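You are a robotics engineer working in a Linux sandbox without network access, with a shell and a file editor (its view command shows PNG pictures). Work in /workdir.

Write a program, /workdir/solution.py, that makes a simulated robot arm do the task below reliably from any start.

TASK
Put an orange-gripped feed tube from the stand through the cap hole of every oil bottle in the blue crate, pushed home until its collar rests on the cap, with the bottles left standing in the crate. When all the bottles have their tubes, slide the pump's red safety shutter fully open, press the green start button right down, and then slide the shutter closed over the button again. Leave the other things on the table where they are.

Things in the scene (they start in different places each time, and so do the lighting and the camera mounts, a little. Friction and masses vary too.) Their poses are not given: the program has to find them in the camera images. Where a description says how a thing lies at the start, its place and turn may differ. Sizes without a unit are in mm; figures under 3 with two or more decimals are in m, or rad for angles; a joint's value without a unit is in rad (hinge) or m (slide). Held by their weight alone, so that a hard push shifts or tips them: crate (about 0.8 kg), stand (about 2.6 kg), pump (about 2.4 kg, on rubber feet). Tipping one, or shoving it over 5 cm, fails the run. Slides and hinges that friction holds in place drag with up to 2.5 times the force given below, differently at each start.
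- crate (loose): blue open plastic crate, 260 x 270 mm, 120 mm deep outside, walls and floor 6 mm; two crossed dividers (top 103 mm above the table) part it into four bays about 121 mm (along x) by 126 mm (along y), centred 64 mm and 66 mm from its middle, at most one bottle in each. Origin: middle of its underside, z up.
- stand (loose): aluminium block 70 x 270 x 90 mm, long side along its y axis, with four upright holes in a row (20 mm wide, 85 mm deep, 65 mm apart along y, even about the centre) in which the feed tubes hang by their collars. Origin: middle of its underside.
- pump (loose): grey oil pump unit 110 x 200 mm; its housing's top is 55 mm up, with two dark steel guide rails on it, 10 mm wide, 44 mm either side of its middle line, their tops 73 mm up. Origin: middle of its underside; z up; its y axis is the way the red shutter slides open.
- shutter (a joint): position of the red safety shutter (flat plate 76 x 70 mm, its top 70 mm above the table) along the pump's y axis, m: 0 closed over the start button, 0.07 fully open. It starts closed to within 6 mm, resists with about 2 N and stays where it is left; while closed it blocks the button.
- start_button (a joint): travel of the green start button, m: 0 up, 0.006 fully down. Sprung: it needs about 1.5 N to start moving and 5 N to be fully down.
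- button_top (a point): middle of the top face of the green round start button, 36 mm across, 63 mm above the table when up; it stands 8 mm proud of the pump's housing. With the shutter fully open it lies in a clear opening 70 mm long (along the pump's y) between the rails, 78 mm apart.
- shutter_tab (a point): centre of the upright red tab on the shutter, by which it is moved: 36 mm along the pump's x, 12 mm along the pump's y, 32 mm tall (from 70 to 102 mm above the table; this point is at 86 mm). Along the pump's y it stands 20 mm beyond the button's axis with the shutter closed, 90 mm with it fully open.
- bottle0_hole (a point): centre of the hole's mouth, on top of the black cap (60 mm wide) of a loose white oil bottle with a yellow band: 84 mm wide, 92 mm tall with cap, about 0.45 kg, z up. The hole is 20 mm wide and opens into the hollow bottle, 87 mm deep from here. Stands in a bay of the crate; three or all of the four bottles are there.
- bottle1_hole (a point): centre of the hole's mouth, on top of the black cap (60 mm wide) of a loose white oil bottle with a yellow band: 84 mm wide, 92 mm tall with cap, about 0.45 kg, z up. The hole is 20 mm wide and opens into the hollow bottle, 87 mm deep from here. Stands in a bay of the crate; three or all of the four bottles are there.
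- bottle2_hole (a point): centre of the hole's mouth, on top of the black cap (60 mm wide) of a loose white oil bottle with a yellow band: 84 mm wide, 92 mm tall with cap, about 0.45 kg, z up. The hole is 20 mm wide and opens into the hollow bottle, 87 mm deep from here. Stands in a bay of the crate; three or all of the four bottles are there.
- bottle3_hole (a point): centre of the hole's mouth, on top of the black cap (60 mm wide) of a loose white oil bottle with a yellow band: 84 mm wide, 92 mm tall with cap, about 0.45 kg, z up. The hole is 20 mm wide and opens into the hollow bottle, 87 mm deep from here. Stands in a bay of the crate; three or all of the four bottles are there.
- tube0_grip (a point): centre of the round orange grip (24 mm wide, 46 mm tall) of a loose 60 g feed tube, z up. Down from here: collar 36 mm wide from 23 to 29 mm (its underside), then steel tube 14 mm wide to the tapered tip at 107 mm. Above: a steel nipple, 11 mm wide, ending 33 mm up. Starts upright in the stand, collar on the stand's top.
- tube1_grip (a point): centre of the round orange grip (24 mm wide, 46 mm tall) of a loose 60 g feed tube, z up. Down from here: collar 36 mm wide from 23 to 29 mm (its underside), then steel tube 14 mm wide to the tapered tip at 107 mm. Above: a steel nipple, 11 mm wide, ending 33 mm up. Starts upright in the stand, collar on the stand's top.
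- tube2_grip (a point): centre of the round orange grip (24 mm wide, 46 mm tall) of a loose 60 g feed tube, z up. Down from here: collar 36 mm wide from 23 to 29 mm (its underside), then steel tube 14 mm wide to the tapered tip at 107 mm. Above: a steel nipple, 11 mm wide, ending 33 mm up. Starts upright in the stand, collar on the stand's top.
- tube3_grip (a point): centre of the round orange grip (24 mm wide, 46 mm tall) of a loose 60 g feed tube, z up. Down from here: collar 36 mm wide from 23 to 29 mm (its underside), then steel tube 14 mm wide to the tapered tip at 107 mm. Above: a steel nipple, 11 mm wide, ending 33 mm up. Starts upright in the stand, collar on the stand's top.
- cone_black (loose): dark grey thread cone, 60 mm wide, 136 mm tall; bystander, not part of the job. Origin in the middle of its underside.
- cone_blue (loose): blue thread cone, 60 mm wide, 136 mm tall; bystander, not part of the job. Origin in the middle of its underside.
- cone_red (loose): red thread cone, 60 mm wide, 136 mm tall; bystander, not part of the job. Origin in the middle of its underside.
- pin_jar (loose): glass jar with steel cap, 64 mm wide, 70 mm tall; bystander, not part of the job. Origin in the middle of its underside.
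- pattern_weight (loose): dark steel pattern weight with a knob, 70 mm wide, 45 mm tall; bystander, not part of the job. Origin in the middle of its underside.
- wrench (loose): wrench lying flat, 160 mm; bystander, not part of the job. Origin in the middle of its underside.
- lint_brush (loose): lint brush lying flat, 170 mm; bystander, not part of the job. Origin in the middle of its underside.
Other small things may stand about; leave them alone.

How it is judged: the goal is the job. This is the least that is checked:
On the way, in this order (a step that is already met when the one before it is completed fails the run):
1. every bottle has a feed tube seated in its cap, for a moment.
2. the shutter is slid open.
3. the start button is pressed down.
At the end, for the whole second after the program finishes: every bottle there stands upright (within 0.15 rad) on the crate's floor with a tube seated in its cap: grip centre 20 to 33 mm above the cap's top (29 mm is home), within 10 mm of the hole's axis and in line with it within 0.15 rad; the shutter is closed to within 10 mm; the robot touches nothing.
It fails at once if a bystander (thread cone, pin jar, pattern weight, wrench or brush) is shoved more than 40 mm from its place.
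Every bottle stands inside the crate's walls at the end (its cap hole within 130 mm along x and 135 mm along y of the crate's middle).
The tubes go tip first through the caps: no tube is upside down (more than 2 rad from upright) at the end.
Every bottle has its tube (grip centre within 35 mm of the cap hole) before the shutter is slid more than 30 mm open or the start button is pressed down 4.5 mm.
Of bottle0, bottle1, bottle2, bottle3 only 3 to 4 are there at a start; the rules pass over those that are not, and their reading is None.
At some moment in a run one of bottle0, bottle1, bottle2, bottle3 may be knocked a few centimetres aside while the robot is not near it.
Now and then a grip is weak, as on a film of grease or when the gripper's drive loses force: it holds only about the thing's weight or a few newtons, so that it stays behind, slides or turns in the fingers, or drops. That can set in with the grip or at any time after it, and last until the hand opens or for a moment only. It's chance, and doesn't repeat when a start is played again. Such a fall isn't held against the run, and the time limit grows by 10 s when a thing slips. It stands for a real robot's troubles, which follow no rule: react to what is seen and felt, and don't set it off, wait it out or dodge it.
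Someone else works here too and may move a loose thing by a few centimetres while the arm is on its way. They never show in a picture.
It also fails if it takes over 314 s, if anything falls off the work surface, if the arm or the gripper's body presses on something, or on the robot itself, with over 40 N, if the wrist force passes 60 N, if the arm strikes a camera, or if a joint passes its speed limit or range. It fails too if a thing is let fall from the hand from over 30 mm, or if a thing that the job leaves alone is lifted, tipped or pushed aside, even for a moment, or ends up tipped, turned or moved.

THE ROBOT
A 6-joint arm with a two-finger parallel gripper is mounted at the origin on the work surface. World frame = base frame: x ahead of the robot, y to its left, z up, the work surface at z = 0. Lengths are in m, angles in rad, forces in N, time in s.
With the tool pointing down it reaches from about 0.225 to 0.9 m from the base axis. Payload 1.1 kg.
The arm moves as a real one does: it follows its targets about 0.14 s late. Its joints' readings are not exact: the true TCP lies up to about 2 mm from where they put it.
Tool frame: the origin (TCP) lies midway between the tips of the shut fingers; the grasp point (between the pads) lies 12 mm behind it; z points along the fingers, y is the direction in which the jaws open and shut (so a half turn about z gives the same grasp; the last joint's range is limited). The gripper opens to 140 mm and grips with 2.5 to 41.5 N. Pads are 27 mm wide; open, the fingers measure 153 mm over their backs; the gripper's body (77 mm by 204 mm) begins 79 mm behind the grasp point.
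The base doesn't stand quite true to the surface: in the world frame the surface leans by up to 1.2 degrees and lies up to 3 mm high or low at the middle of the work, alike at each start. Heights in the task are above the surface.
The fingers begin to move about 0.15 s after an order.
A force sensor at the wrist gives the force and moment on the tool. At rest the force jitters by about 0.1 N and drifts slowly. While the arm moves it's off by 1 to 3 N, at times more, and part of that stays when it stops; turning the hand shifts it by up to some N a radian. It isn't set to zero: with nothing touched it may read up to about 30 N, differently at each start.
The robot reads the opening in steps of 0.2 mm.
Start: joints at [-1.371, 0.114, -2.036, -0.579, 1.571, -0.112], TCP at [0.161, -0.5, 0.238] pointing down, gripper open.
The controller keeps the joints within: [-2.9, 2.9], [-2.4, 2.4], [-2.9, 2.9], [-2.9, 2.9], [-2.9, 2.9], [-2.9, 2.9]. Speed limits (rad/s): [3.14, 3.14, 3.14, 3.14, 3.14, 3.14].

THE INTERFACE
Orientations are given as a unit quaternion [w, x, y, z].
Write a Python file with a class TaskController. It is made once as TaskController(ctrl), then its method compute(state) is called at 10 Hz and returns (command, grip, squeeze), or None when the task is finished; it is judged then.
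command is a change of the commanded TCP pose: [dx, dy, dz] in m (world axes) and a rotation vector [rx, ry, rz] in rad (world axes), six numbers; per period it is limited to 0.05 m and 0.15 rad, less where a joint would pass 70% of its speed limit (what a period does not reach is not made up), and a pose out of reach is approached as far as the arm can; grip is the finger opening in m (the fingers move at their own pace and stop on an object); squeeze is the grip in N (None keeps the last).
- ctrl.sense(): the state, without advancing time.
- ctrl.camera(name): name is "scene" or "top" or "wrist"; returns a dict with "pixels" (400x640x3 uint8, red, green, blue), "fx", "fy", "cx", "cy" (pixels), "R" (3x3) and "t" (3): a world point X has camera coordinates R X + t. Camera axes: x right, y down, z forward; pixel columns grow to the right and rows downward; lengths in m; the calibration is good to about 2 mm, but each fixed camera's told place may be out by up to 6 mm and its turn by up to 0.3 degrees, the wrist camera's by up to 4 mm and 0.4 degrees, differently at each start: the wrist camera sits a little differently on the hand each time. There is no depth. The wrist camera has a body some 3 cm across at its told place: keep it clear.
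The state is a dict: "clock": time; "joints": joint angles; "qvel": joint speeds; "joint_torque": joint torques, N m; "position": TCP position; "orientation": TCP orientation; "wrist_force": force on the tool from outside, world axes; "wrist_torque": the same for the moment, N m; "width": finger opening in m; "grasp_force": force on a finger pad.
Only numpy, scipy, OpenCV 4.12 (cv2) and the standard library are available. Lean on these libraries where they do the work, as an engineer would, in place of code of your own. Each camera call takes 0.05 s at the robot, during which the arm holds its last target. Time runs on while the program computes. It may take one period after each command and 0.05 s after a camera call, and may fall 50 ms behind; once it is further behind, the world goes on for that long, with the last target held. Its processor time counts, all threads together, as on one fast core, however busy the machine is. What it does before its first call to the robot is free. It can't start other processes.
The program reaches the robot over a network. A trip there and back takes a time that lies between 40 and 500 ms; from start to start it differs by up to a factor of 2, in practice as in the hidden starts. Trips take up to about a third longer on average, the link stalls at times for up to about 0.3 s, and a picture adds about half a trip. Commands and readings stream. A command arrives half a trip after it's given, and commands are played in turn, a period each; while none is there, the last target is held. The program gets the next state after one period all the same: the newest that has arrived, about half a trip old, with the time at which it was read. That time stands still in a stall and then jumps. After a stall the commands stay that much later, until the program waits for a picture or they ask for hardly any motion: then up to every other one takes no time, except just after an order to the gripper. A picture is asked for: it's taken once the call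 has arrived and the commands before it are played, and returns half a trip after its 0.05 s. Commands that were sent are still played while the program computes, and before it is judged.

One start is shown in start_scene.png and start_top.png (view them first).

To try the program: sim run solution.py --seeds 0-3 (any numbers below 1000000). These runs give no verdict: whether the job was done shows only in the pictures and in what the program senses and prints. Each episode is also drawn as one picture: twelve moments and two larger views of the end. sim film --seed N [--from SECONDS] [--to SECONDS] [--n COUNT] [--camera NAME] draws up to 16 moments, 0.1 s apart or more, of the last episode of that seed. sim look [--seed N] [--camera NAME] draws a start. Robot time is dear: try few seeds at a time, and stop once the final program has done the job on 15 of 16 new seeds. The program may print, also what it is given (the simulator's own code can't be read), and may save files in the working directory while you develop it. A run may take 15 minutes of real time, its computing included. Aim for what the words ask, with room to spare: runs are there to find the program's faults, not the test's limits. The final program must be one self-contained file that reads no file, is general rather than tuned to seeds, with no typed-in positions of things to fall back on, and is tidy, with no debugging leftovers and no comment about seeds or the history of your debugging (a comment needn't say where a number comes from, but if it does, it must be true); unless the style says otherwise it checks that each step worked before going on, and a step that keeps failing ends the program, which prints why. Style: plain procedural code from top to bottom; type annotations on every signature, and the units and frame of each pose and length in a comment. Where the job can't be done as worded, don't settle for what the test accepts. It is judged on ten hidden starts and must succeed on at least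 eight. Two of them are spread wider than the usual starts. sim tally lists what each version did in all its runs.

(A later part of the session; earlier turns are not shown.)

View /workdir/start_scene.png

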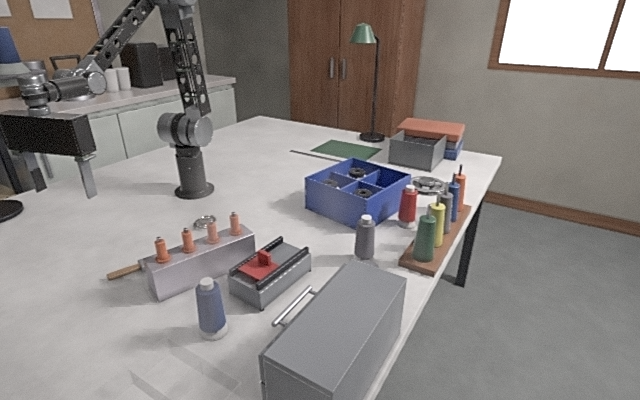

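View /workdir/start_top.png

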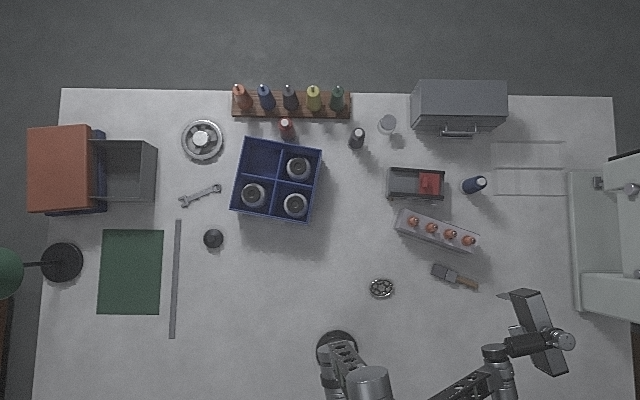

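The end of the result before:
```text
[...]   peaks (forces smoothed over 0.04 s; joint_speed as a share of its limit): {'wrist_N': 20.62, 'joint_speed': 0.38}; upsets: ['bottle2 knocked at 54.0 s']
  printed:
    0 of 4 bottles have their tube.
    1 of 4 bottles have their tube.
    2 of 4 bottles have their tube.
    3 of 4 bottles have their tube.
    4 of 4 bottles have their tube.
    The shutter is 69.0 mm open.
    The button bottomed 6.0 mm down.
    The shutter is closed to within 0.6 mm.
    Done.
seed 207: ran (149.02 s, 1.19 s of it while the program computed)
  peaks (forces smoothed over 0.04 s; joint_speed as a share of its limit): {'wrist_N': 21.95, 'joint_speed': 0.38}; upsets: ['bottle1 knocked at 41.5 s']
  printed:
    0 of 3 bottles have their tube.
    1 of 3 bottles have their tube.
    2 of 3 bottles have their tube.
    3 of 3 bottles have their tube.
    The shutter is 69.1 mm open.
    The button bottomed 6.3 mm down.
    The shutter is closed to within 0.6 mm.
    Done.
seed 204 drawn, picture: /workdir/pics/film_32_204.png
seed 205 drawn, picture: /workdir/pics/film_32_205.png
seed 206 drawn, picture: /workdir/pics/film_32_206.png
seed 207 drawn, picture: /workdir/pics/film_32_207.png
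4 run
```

```bash
cd /workdir && cat > dev/ends.py <<'E'
import sys,cv2,numpy as np
I=[]
for f in sys.argv[1:]:
    im=cv2.imread(f)
    a=cv2.resize(im[450:675,900:1200][30:210,60:260],(500,450),interpolation=cv2.INTER_CUBIC)
    b=im[675:1125,650:1150].copy();cv2.putText(b,f[-7:-4],(5,30),0,1,(0,0,255),2)
    I.append(np.hstack([a,b]))
cv2.imwrite('z.png',np.vstack([np.hstack(I[i:i+2]) for i in range(0,len(I),2)]))
E
python3 dev/ends.py pics/film_32_20[4-7].png; sim run solution.py --seeds 208-211
```

View /workdir/z.png

```text
seed 208: ran (162.87 s, 1.99 s of it while the program computed)
  peaks (forces smoothed over 0.04 s; joint_speed as a share of its limit): {'wrist_N': 19.88, 'joint_speed': 0.38}; upsets: ['bottle0 knocked at 28.2 s']
  printed:
    0 of 4 bottles have their tube.
    1 of 4 bottles have their tube.
    2 of 4 bottles have their tube.
    3 of 4 bottles have their tube.
    4 of 4 bottles have their tube.
    The shutter is 69.4 mm open.
    The button bottomed 6.8 mm down.
    The shutter is closed to within 0.9 mm.
    Done.
seed 209: ran (164.23 s, 1.72 s of it while the program computed)
  peaks (forces smoothed over 0.04 s; joint_speed as a share of its limit): {'wrist_N': 17.36, 'joint_speed': 0.38}
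  printed:
    0 of 4 bottles have their tube.
    1 of 4 bottles have their tube.
    2 of 4 bottles have their tube.
    3 of 4 bottles have their tube.
    4 of 4 bottles have their tube.
    The shutter is 69.1 mm open.
    The button bottomed 6.4 mm down.
    The shutter is closed to within 0.8 mm.
    Done.
seed 210: ran (145.68 s, 1.02 s of it while the program computed)
  peaks (forces smoothed over 0.04 s; joint_speed as a share of its limit): {'wrist_N': 22.79, 'joint_speed': 0.38}; upsets: ['bottle1 knocked at 38.1 s']
  printed:
    0 of 3 bottles have their tube.
    1 of 3 bottles have their tube.
    2 of 3 bottles have their tube.
    3 of 3 bottles have their tube.
    The shutter is 68.9 mm open.
    The button bottomed 6.1 mm down.
    The shutter is closed to within 1.4 mm.
    Done.
seed 211: ran (166.4 s, 1.46 s of it while the program computed)
  peaks (forces smoothed over 0.04 s; joint_speed as a share of its limit): {'wrist_N': 19.74, 'joint_speed': 0.38}; upsets: ['bottle3 knocked at 25.3 s']
  printed:
    0 of 4 bottles have their tube.
    1 of 4 bottles have their tube.
    2 of 4 bottles have their tube.
    3 of 4 bottles have their tube.
    4 of 4 bottles have their tube.
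    The shutter is 69.3 mm open.
    The button bottomed 5.5 mm down.
    The shutter is closed to within 0.6 mm.
    Done.
seed 208 drawn, picture: /workdir/pics/film_36_208.png
seed 209 drawn, picture: /workdir/pics/film_36_209.png
seed 210 drawn, picture: /workdir/pics/film_36_210.png
seed 211 drawn, picture: /workdir/pics/film_36_211.png
4 run
```

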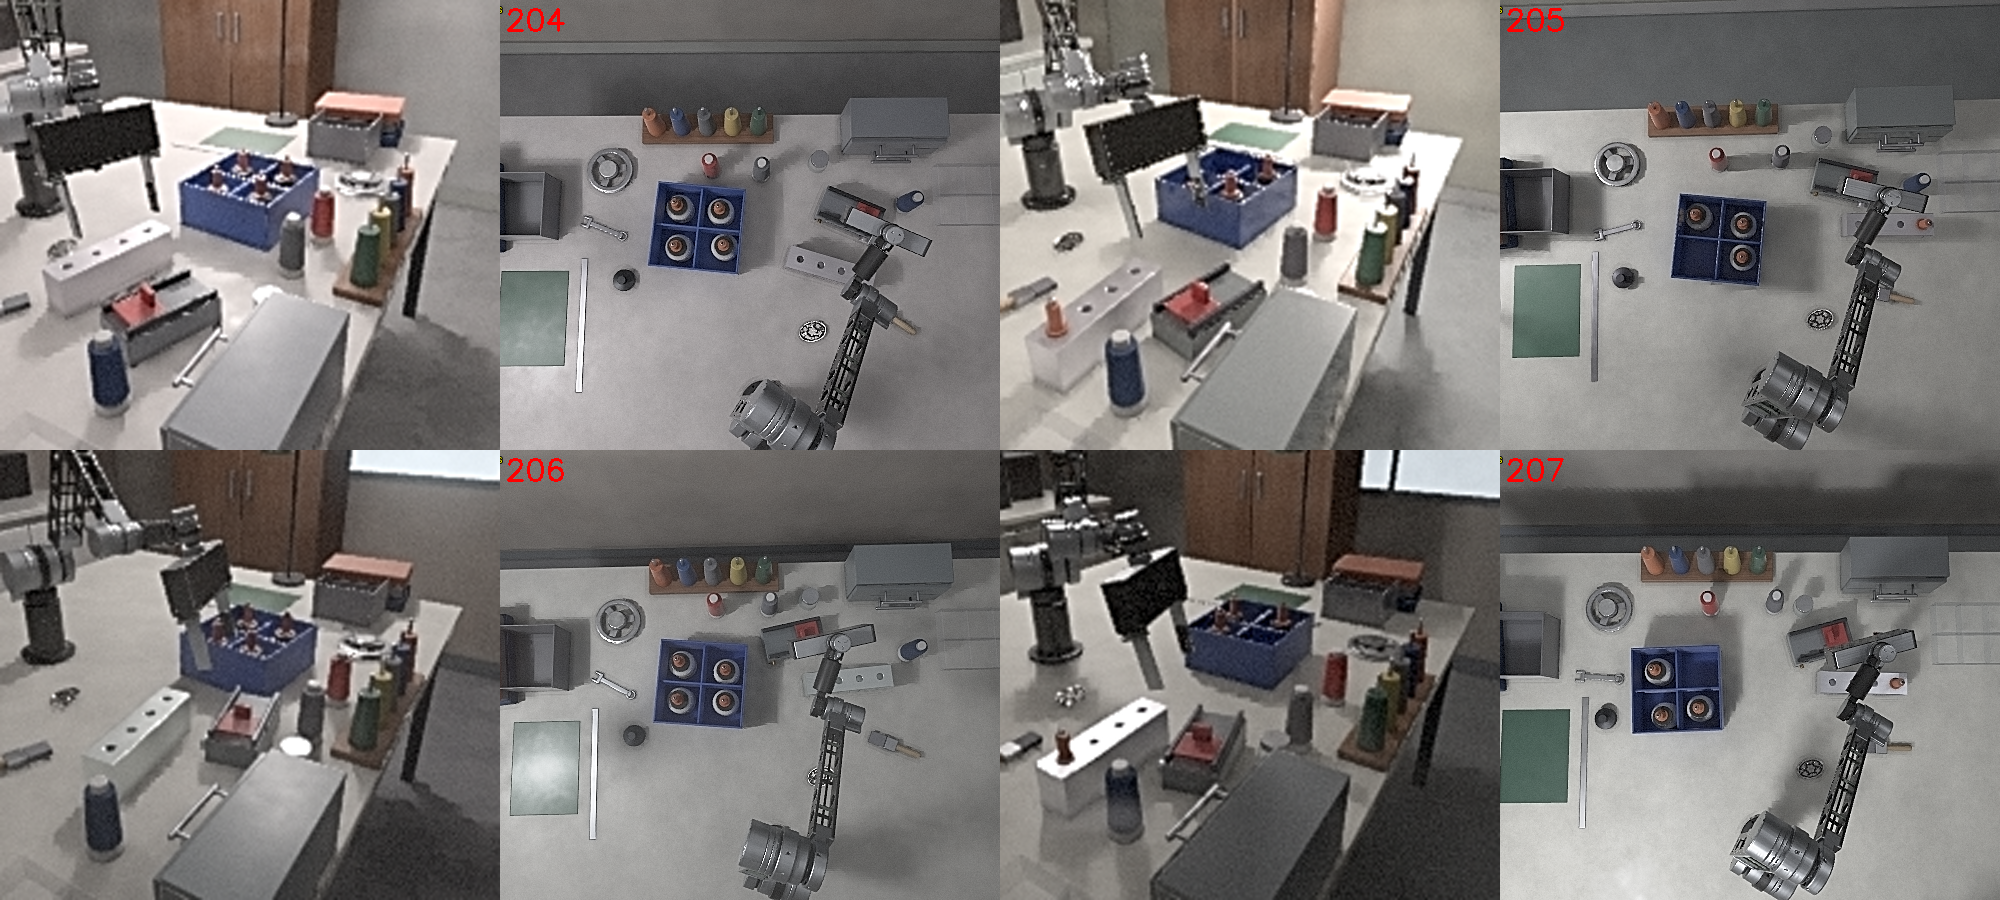

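```bash
cd /workdir && python3 dev/ends.py pics/film_36_2*.png; sim run solution.py --seeds 212-215
```

View /workdir/z.png

```text
seed 212: ran (169.26 s, 2.73 s of it while the program computed)
  peaks (forces smoothed over 0.04 s; joint_speed as a share of its limit): {'wrist_N': 22.86, 'joint_speed': 0.38}
  printed:
    0 of 4 bottles have their tube.
    1 of 4 bottles have their tube.
    2 of 4 bottles have their tube.
    3 of 4 bottles have their tube.
    4 of 4 bottles have their tube.
    The shutter is 68.9 mm open.
    The button bottomed 6.3 mm down.
    The shutter is closed to within 1.1 mm.
    Done.
seed 213: ran (140.4 s, 1.34 s of it while the program computed)
  peaks (forces smoothed over 0.04 s; joint_speed as a share of its limit): {'wrist_N': 22.11, 'joint_speed': 0.38}
  printed:
    0 of 3 bottles have their tube.
    1 of 3 bottles have their tube.
    2 of 3 bottles have their tube.
    3 of 3 bottles have their tube.
    The shutter is 70.0 mm open.
    The button bottomed 6.1 mm down.
    The shutter is closed to within 0.3 mm.
    Done.
seed 214: ran (192.13 s, 2.29 s of it while the program computed)
  peaks (forces smoothed over 0.04 s; joint_speed as a share of its limit): {'wrist_N': 18.1, 'joint_speed': 0.38}; upsets: ['bottle3 knocked at 19.7 s']
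  printed:
    0 of 4 bottles have their tube.
    1 of 4 bottles have their tube.
    The tube did not stay in the fingers.
    1 of 4 bottles have their tube.
    2 of 4 bottles have their tube.
    The tube did not stay in the fingers.
    2 of 4 bottles have their tube.
    3 of 4 bottles have their tube.
    4 of 4 bottles have their tube.
    The shutter is 68.9 mm open.
    The button bottomed 6.3 mm down.
    The shutter is closed to within 0.8 mm.
    Done.
seed 215: ran (137.62 s, 1.93 s of it while the program computed)
  peaks (forces smoothed over 0.04 s; joint_speed as a share of its limit): {'wrist_N': 19.88, 'joint_speed': 0.38}; upsets: ['bottle0 knocked at 49.9 s']
  printed:
    0 of 3 bottles have their tube.
    1 of 3 bottles have their tube.
    2 of 3 bottles have their tube.
    3 of 3 bottles have their tube.
    The shutter is 68.6 mm open.
    The button bottomed 5.7 mm down.
    The shutter is closed to within 0.9 mm.
    Done.
seed 212 drawn, picture: /workdir/pics/film_40_212.png
seed 213 drawn, picture: /workdir/pics/film_40_213.png
seed 214 drawn, picture: /workdir/pics/film_40_214.png
seed 215 drawn, picture: /workdir/pics/film_40_215.png
4 run
```

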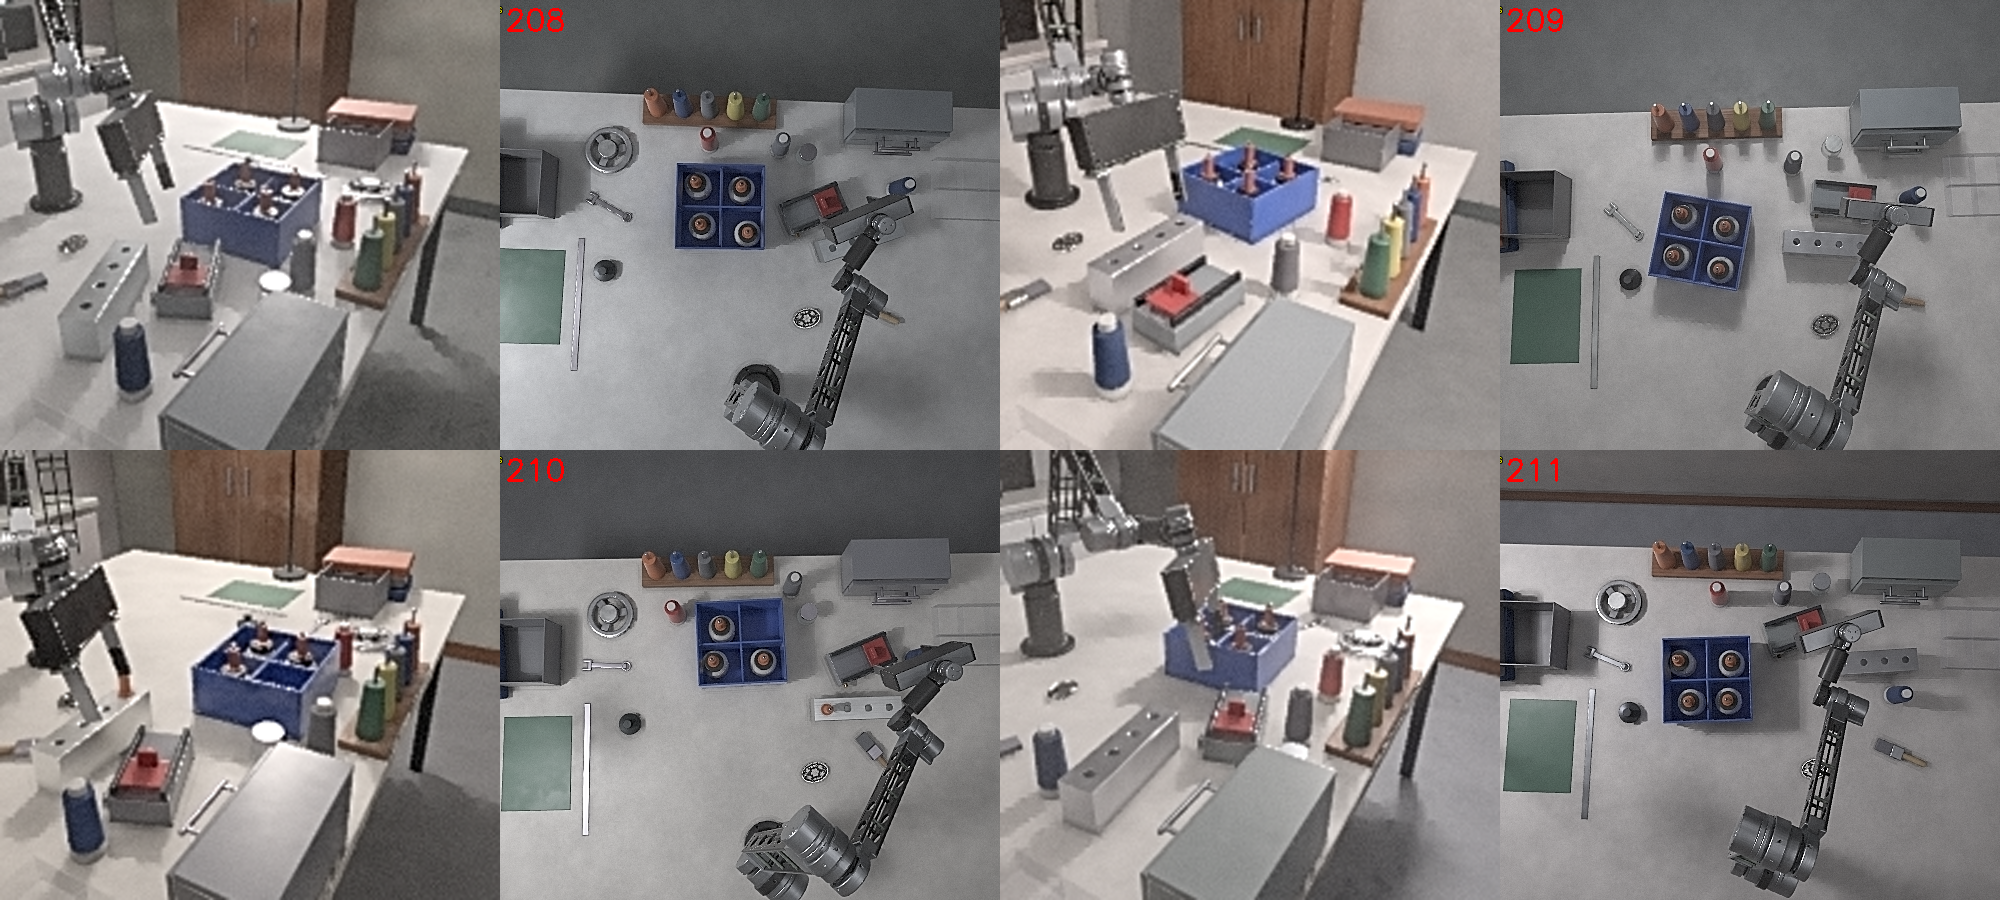

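```bash
cd /workdir && python3 dev/ends.py pics/film_40_2*.png; sim film --seed 214 --from 56 --to 67 --n 12 --camera wrist; sim run solution.py --seeds 216-219
```

View /workdir/z.png

```text
picture: /workdir/pics/part_4_214.png
seed 216: ran (193.17 s, 2.26 s of it while the program computed)
  peaks (forces smoothed over 0.04 s; joint_speed as a share of its limit): {'wrist_N': 18.39, 'joint_speed': 0.38}; upsets: ['bottle3 knocked at 16.4 s']
  printed:
    0 of 4 bottles have their tube.
    1 of 4 bottles have their tube.
    The tube did not stay in the fingers.
    1 of 4 bottles have their tube.
    2 of 4 bottles have their tube.
    The tube did not stay in the fingers.
    2 of 4 bottles have their tube.
    3 of 4 bottles have their tube.
    4 of 4 bottles have their tube.
    The shutter is 69.0 mm open.
    The button bottomed 6.7 mm down.
    The shutter is closed to within 0.4 mm.
    Done.
seed 217: ran (139.13 s, 1.54 s of it while the program computed)
  peaks (forces smoothed over 0.04 s; joint_speed as a share of its limit): {'wrist_N': 16.11, 'joint_speed': 0.38}; upsets: ['bottle0 knocked at 17.9 s']
  printed:
    0 of 3 bottles have their tube.
    1 of 3 bottles have their tube.
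    2 of 3 bottles have their tube.
    3 of 3 bottles have their tube.
    The shutter is 68.7 mm open.
    The button bottomed 5.5 mm down.
    The shutter is closed to within 1.5 mm.
    Done.
seed 218: ran (182.22 s, 1.74 s of it while the program computed)
  peaks (forces smoothed over 0.04 s; joint_speed as a share of its limit): {'wrist_N': 19.05, 'joint_speed': 0.38}; upsets: ['bottle2 knocked at 12.8 s']
  printed:
    0 of 4 bottles have their tube.
    1 of 4 bottles have their tube.
    The tube did not stay in the fingers.
    1 of 4 bottles have their tube.
    2 of 4 bottles have their tube.
    3 of 4 bottles have their tube.
    4 of 4 bottles have their tube.
    The shutter is 68.9 mm open.
    The button bottomed 5.7 mm down.
    The shutter is closed to within 1.1 mm.
    Done.
seed 219: ran (173.89 s, 2.12 s of it while the program computed)
  peaks (forces smoothed over 0.04 s; joint_speed as a share of its limit): {'wrist_N': 20.5, 'joint_speed': 0.38}; upsets: ['bottle3 knocked at 13.7 s']
  printed:
    0 of 4 bottles have their tube.
    1 of 4 bottles have their tube.
    2 of 4 bottles have their tube.
    3 of 4 bottles have their tube.
    4 of 4 bottles have their tube.
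    The shutter is 69.4 mm open.
    The button bottomed 5.4 mm down.
    The shutter is closed to within 0.7 mm.
    Done.
seed 216 drawn, picture: /workdir/pics/film_44_216.png
seed 217 drawn, picture: /workdir/pics/film_44_217.png
seed 218 drawn, picture: /workdir/pics/film_44_218.png
seed 219 drawn, picture: /workdir/pics/film_44_219.png
4 run
```

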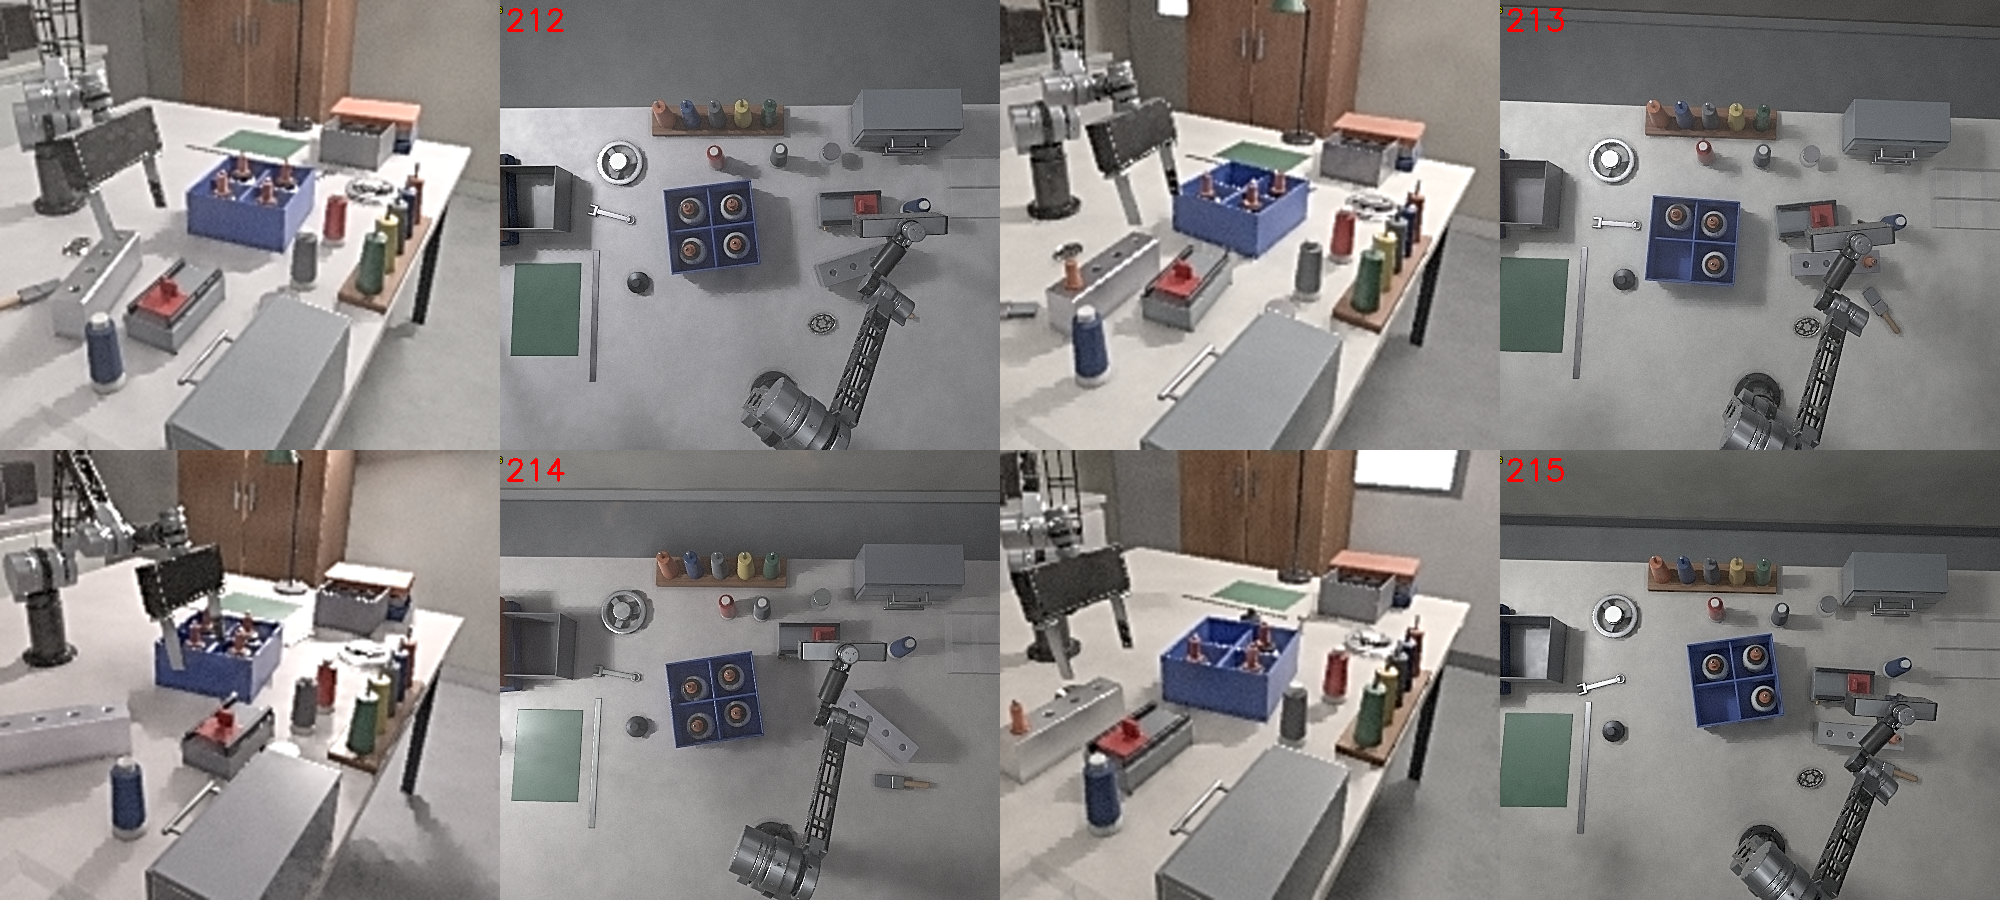

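View /workdir/pics/part_4_214.png

```bash
cd /workdir && python3 dev/ends.py pics/film_44_2*.png; sim film --seed 216 --from 57 --to 66 --n 16 --camera wrist; sim film --seed 218 --from 57 --to 66 --n 16 --camera wrist; sim tally | tail -30
```

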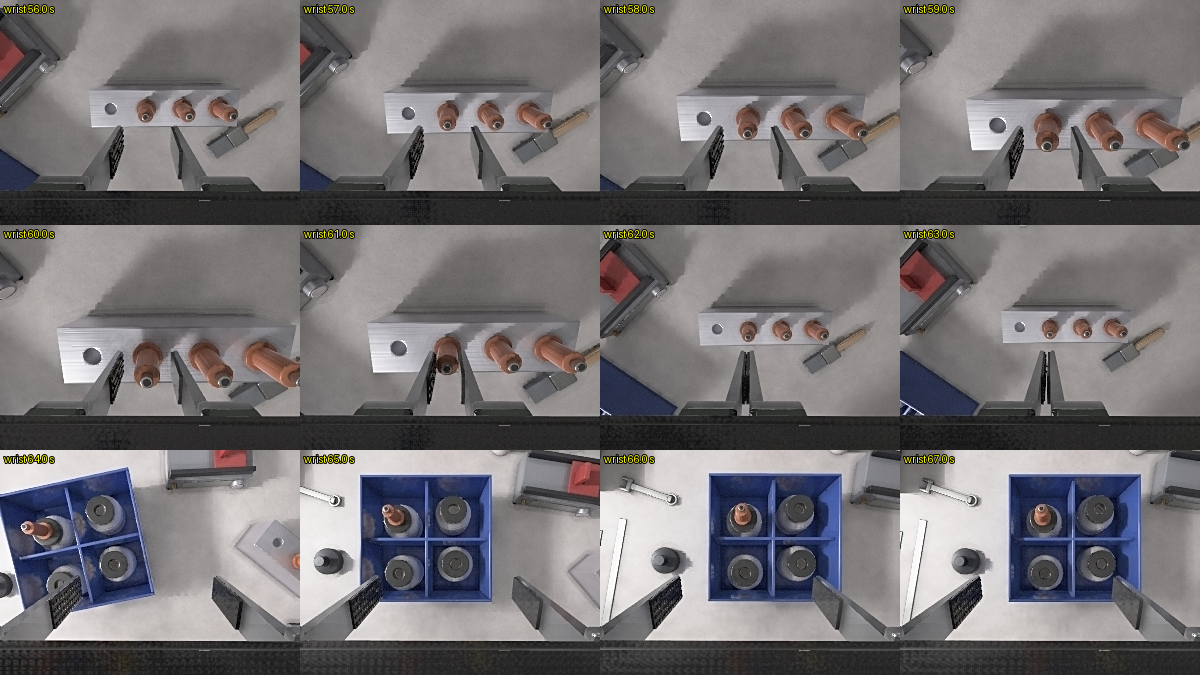

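```text
picture: /workdir/pics/part_5_216.png
picture: /workdir/pics/part_6_218.png
versions 1-6: 7 runs
version 7, dev/d.py: 2 runs, on seeds 12-13; peak wrist force 24 N, highest fall 120 mm, largest shift of a thing to be left alone 0 mm
version 8, dev/d.py: 2 runs, on seeds 12-13; peak wrist force 65 N, highest fall 0 mm, largest shift of a thing to be left alone 1 mm
version 9, dev/d.py: 2 runs, on seeds 12-13; peak wrist force 40 N, highest fall 158 mm, largest shift of a thing to be left alone 9 mm
version 10, dev/d.py: 2 runs, on seeds 3-4; peak wrist force 30 N, highest fall 130 mm, largest shift of a thing to be left alone 0 mm
version 11, dev/d.py: 4 runs, on seeds 14-17; peak wrist force 26 N, highest fall 0 mm, largest shift of a thing to be left alone 0 mm
version 12, dev/d.py: 1 runs, on seeds 18; peak wrist force 28 N, highest fall 0 mm, largest shift of a thing to be left alone 0 mm
version 13, dev/d.py: 1 runs, on seeds 6; peak wrist force 8 N, highest fall 82 mm, largest shift of a thing to be left alone 0 mm
version 14, dev/d.py: 1 runs, on seeds 1; peak wrist force 12 N, highest fall 76 mm, largest shift of a thing to be left alone 0 mm
version 15, solution.py: 4 runs, on seeds 200-203; peak wrist force 31 N, highest fall 1 mm, largest shift of a thing to be left alone 0 mm
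version 16, dev/d.py: 1 runs, on seeds 202; peak wrist force 22 N, highest fall 0 mm, largest shift of a thing to be left alone 0 mm
version 17, dev/d.py: 1 runs, on seeds 202; peak wrist force 11 N, highest fall 0 mm, largest shift of a thing to be left alone 0 mm
version 18, solution.py as it stands: 16 runs, on seeds 204-219; peak wrist force 23 N, highest fall 0 mm, largest shift of a thing to be left alone 0 mm
```

```bash
cd /workdir && sim film --seed 214 --from 59.8 --to 61.3 --n 16 --camera wrist
```

View /workdir/pics/part_7_214.png

View /workdir/pics/part_5_216.png

View /workdir/z.png

```text
picture: /workdir/pics/part_7_214.png
```

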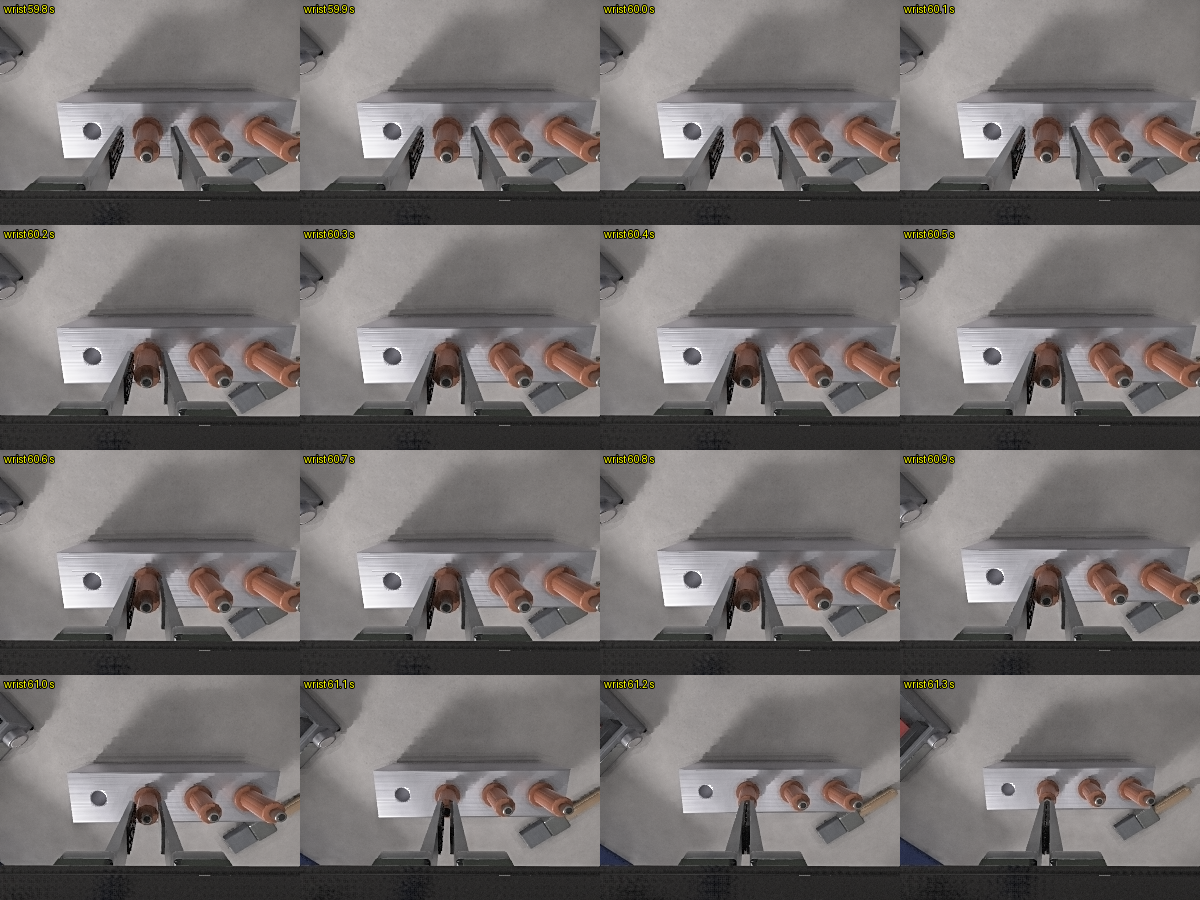

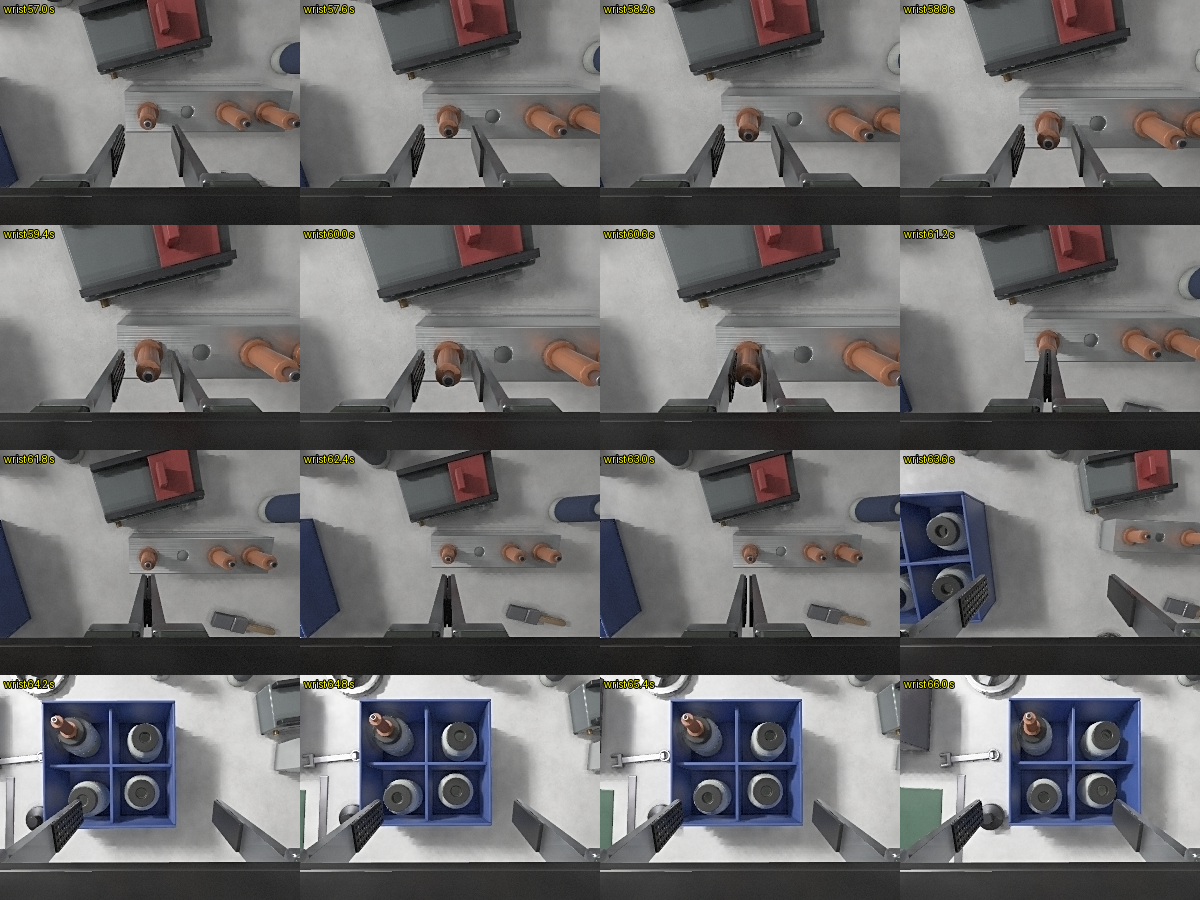

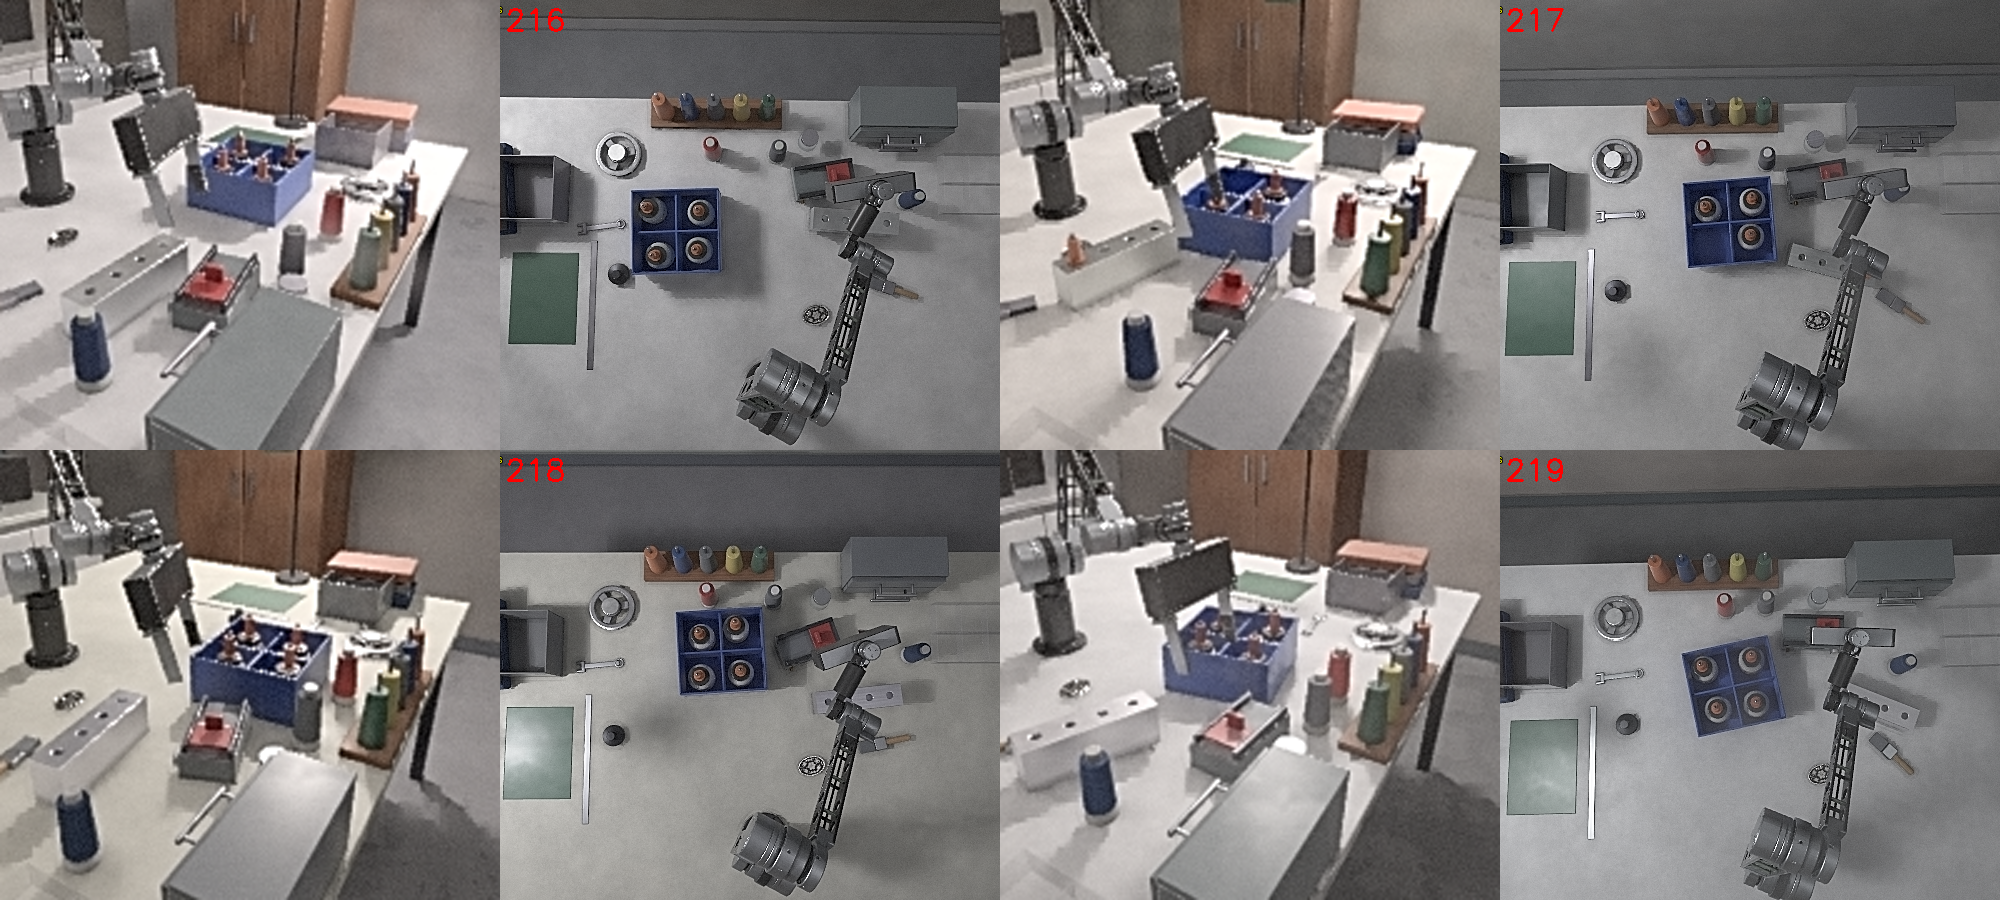

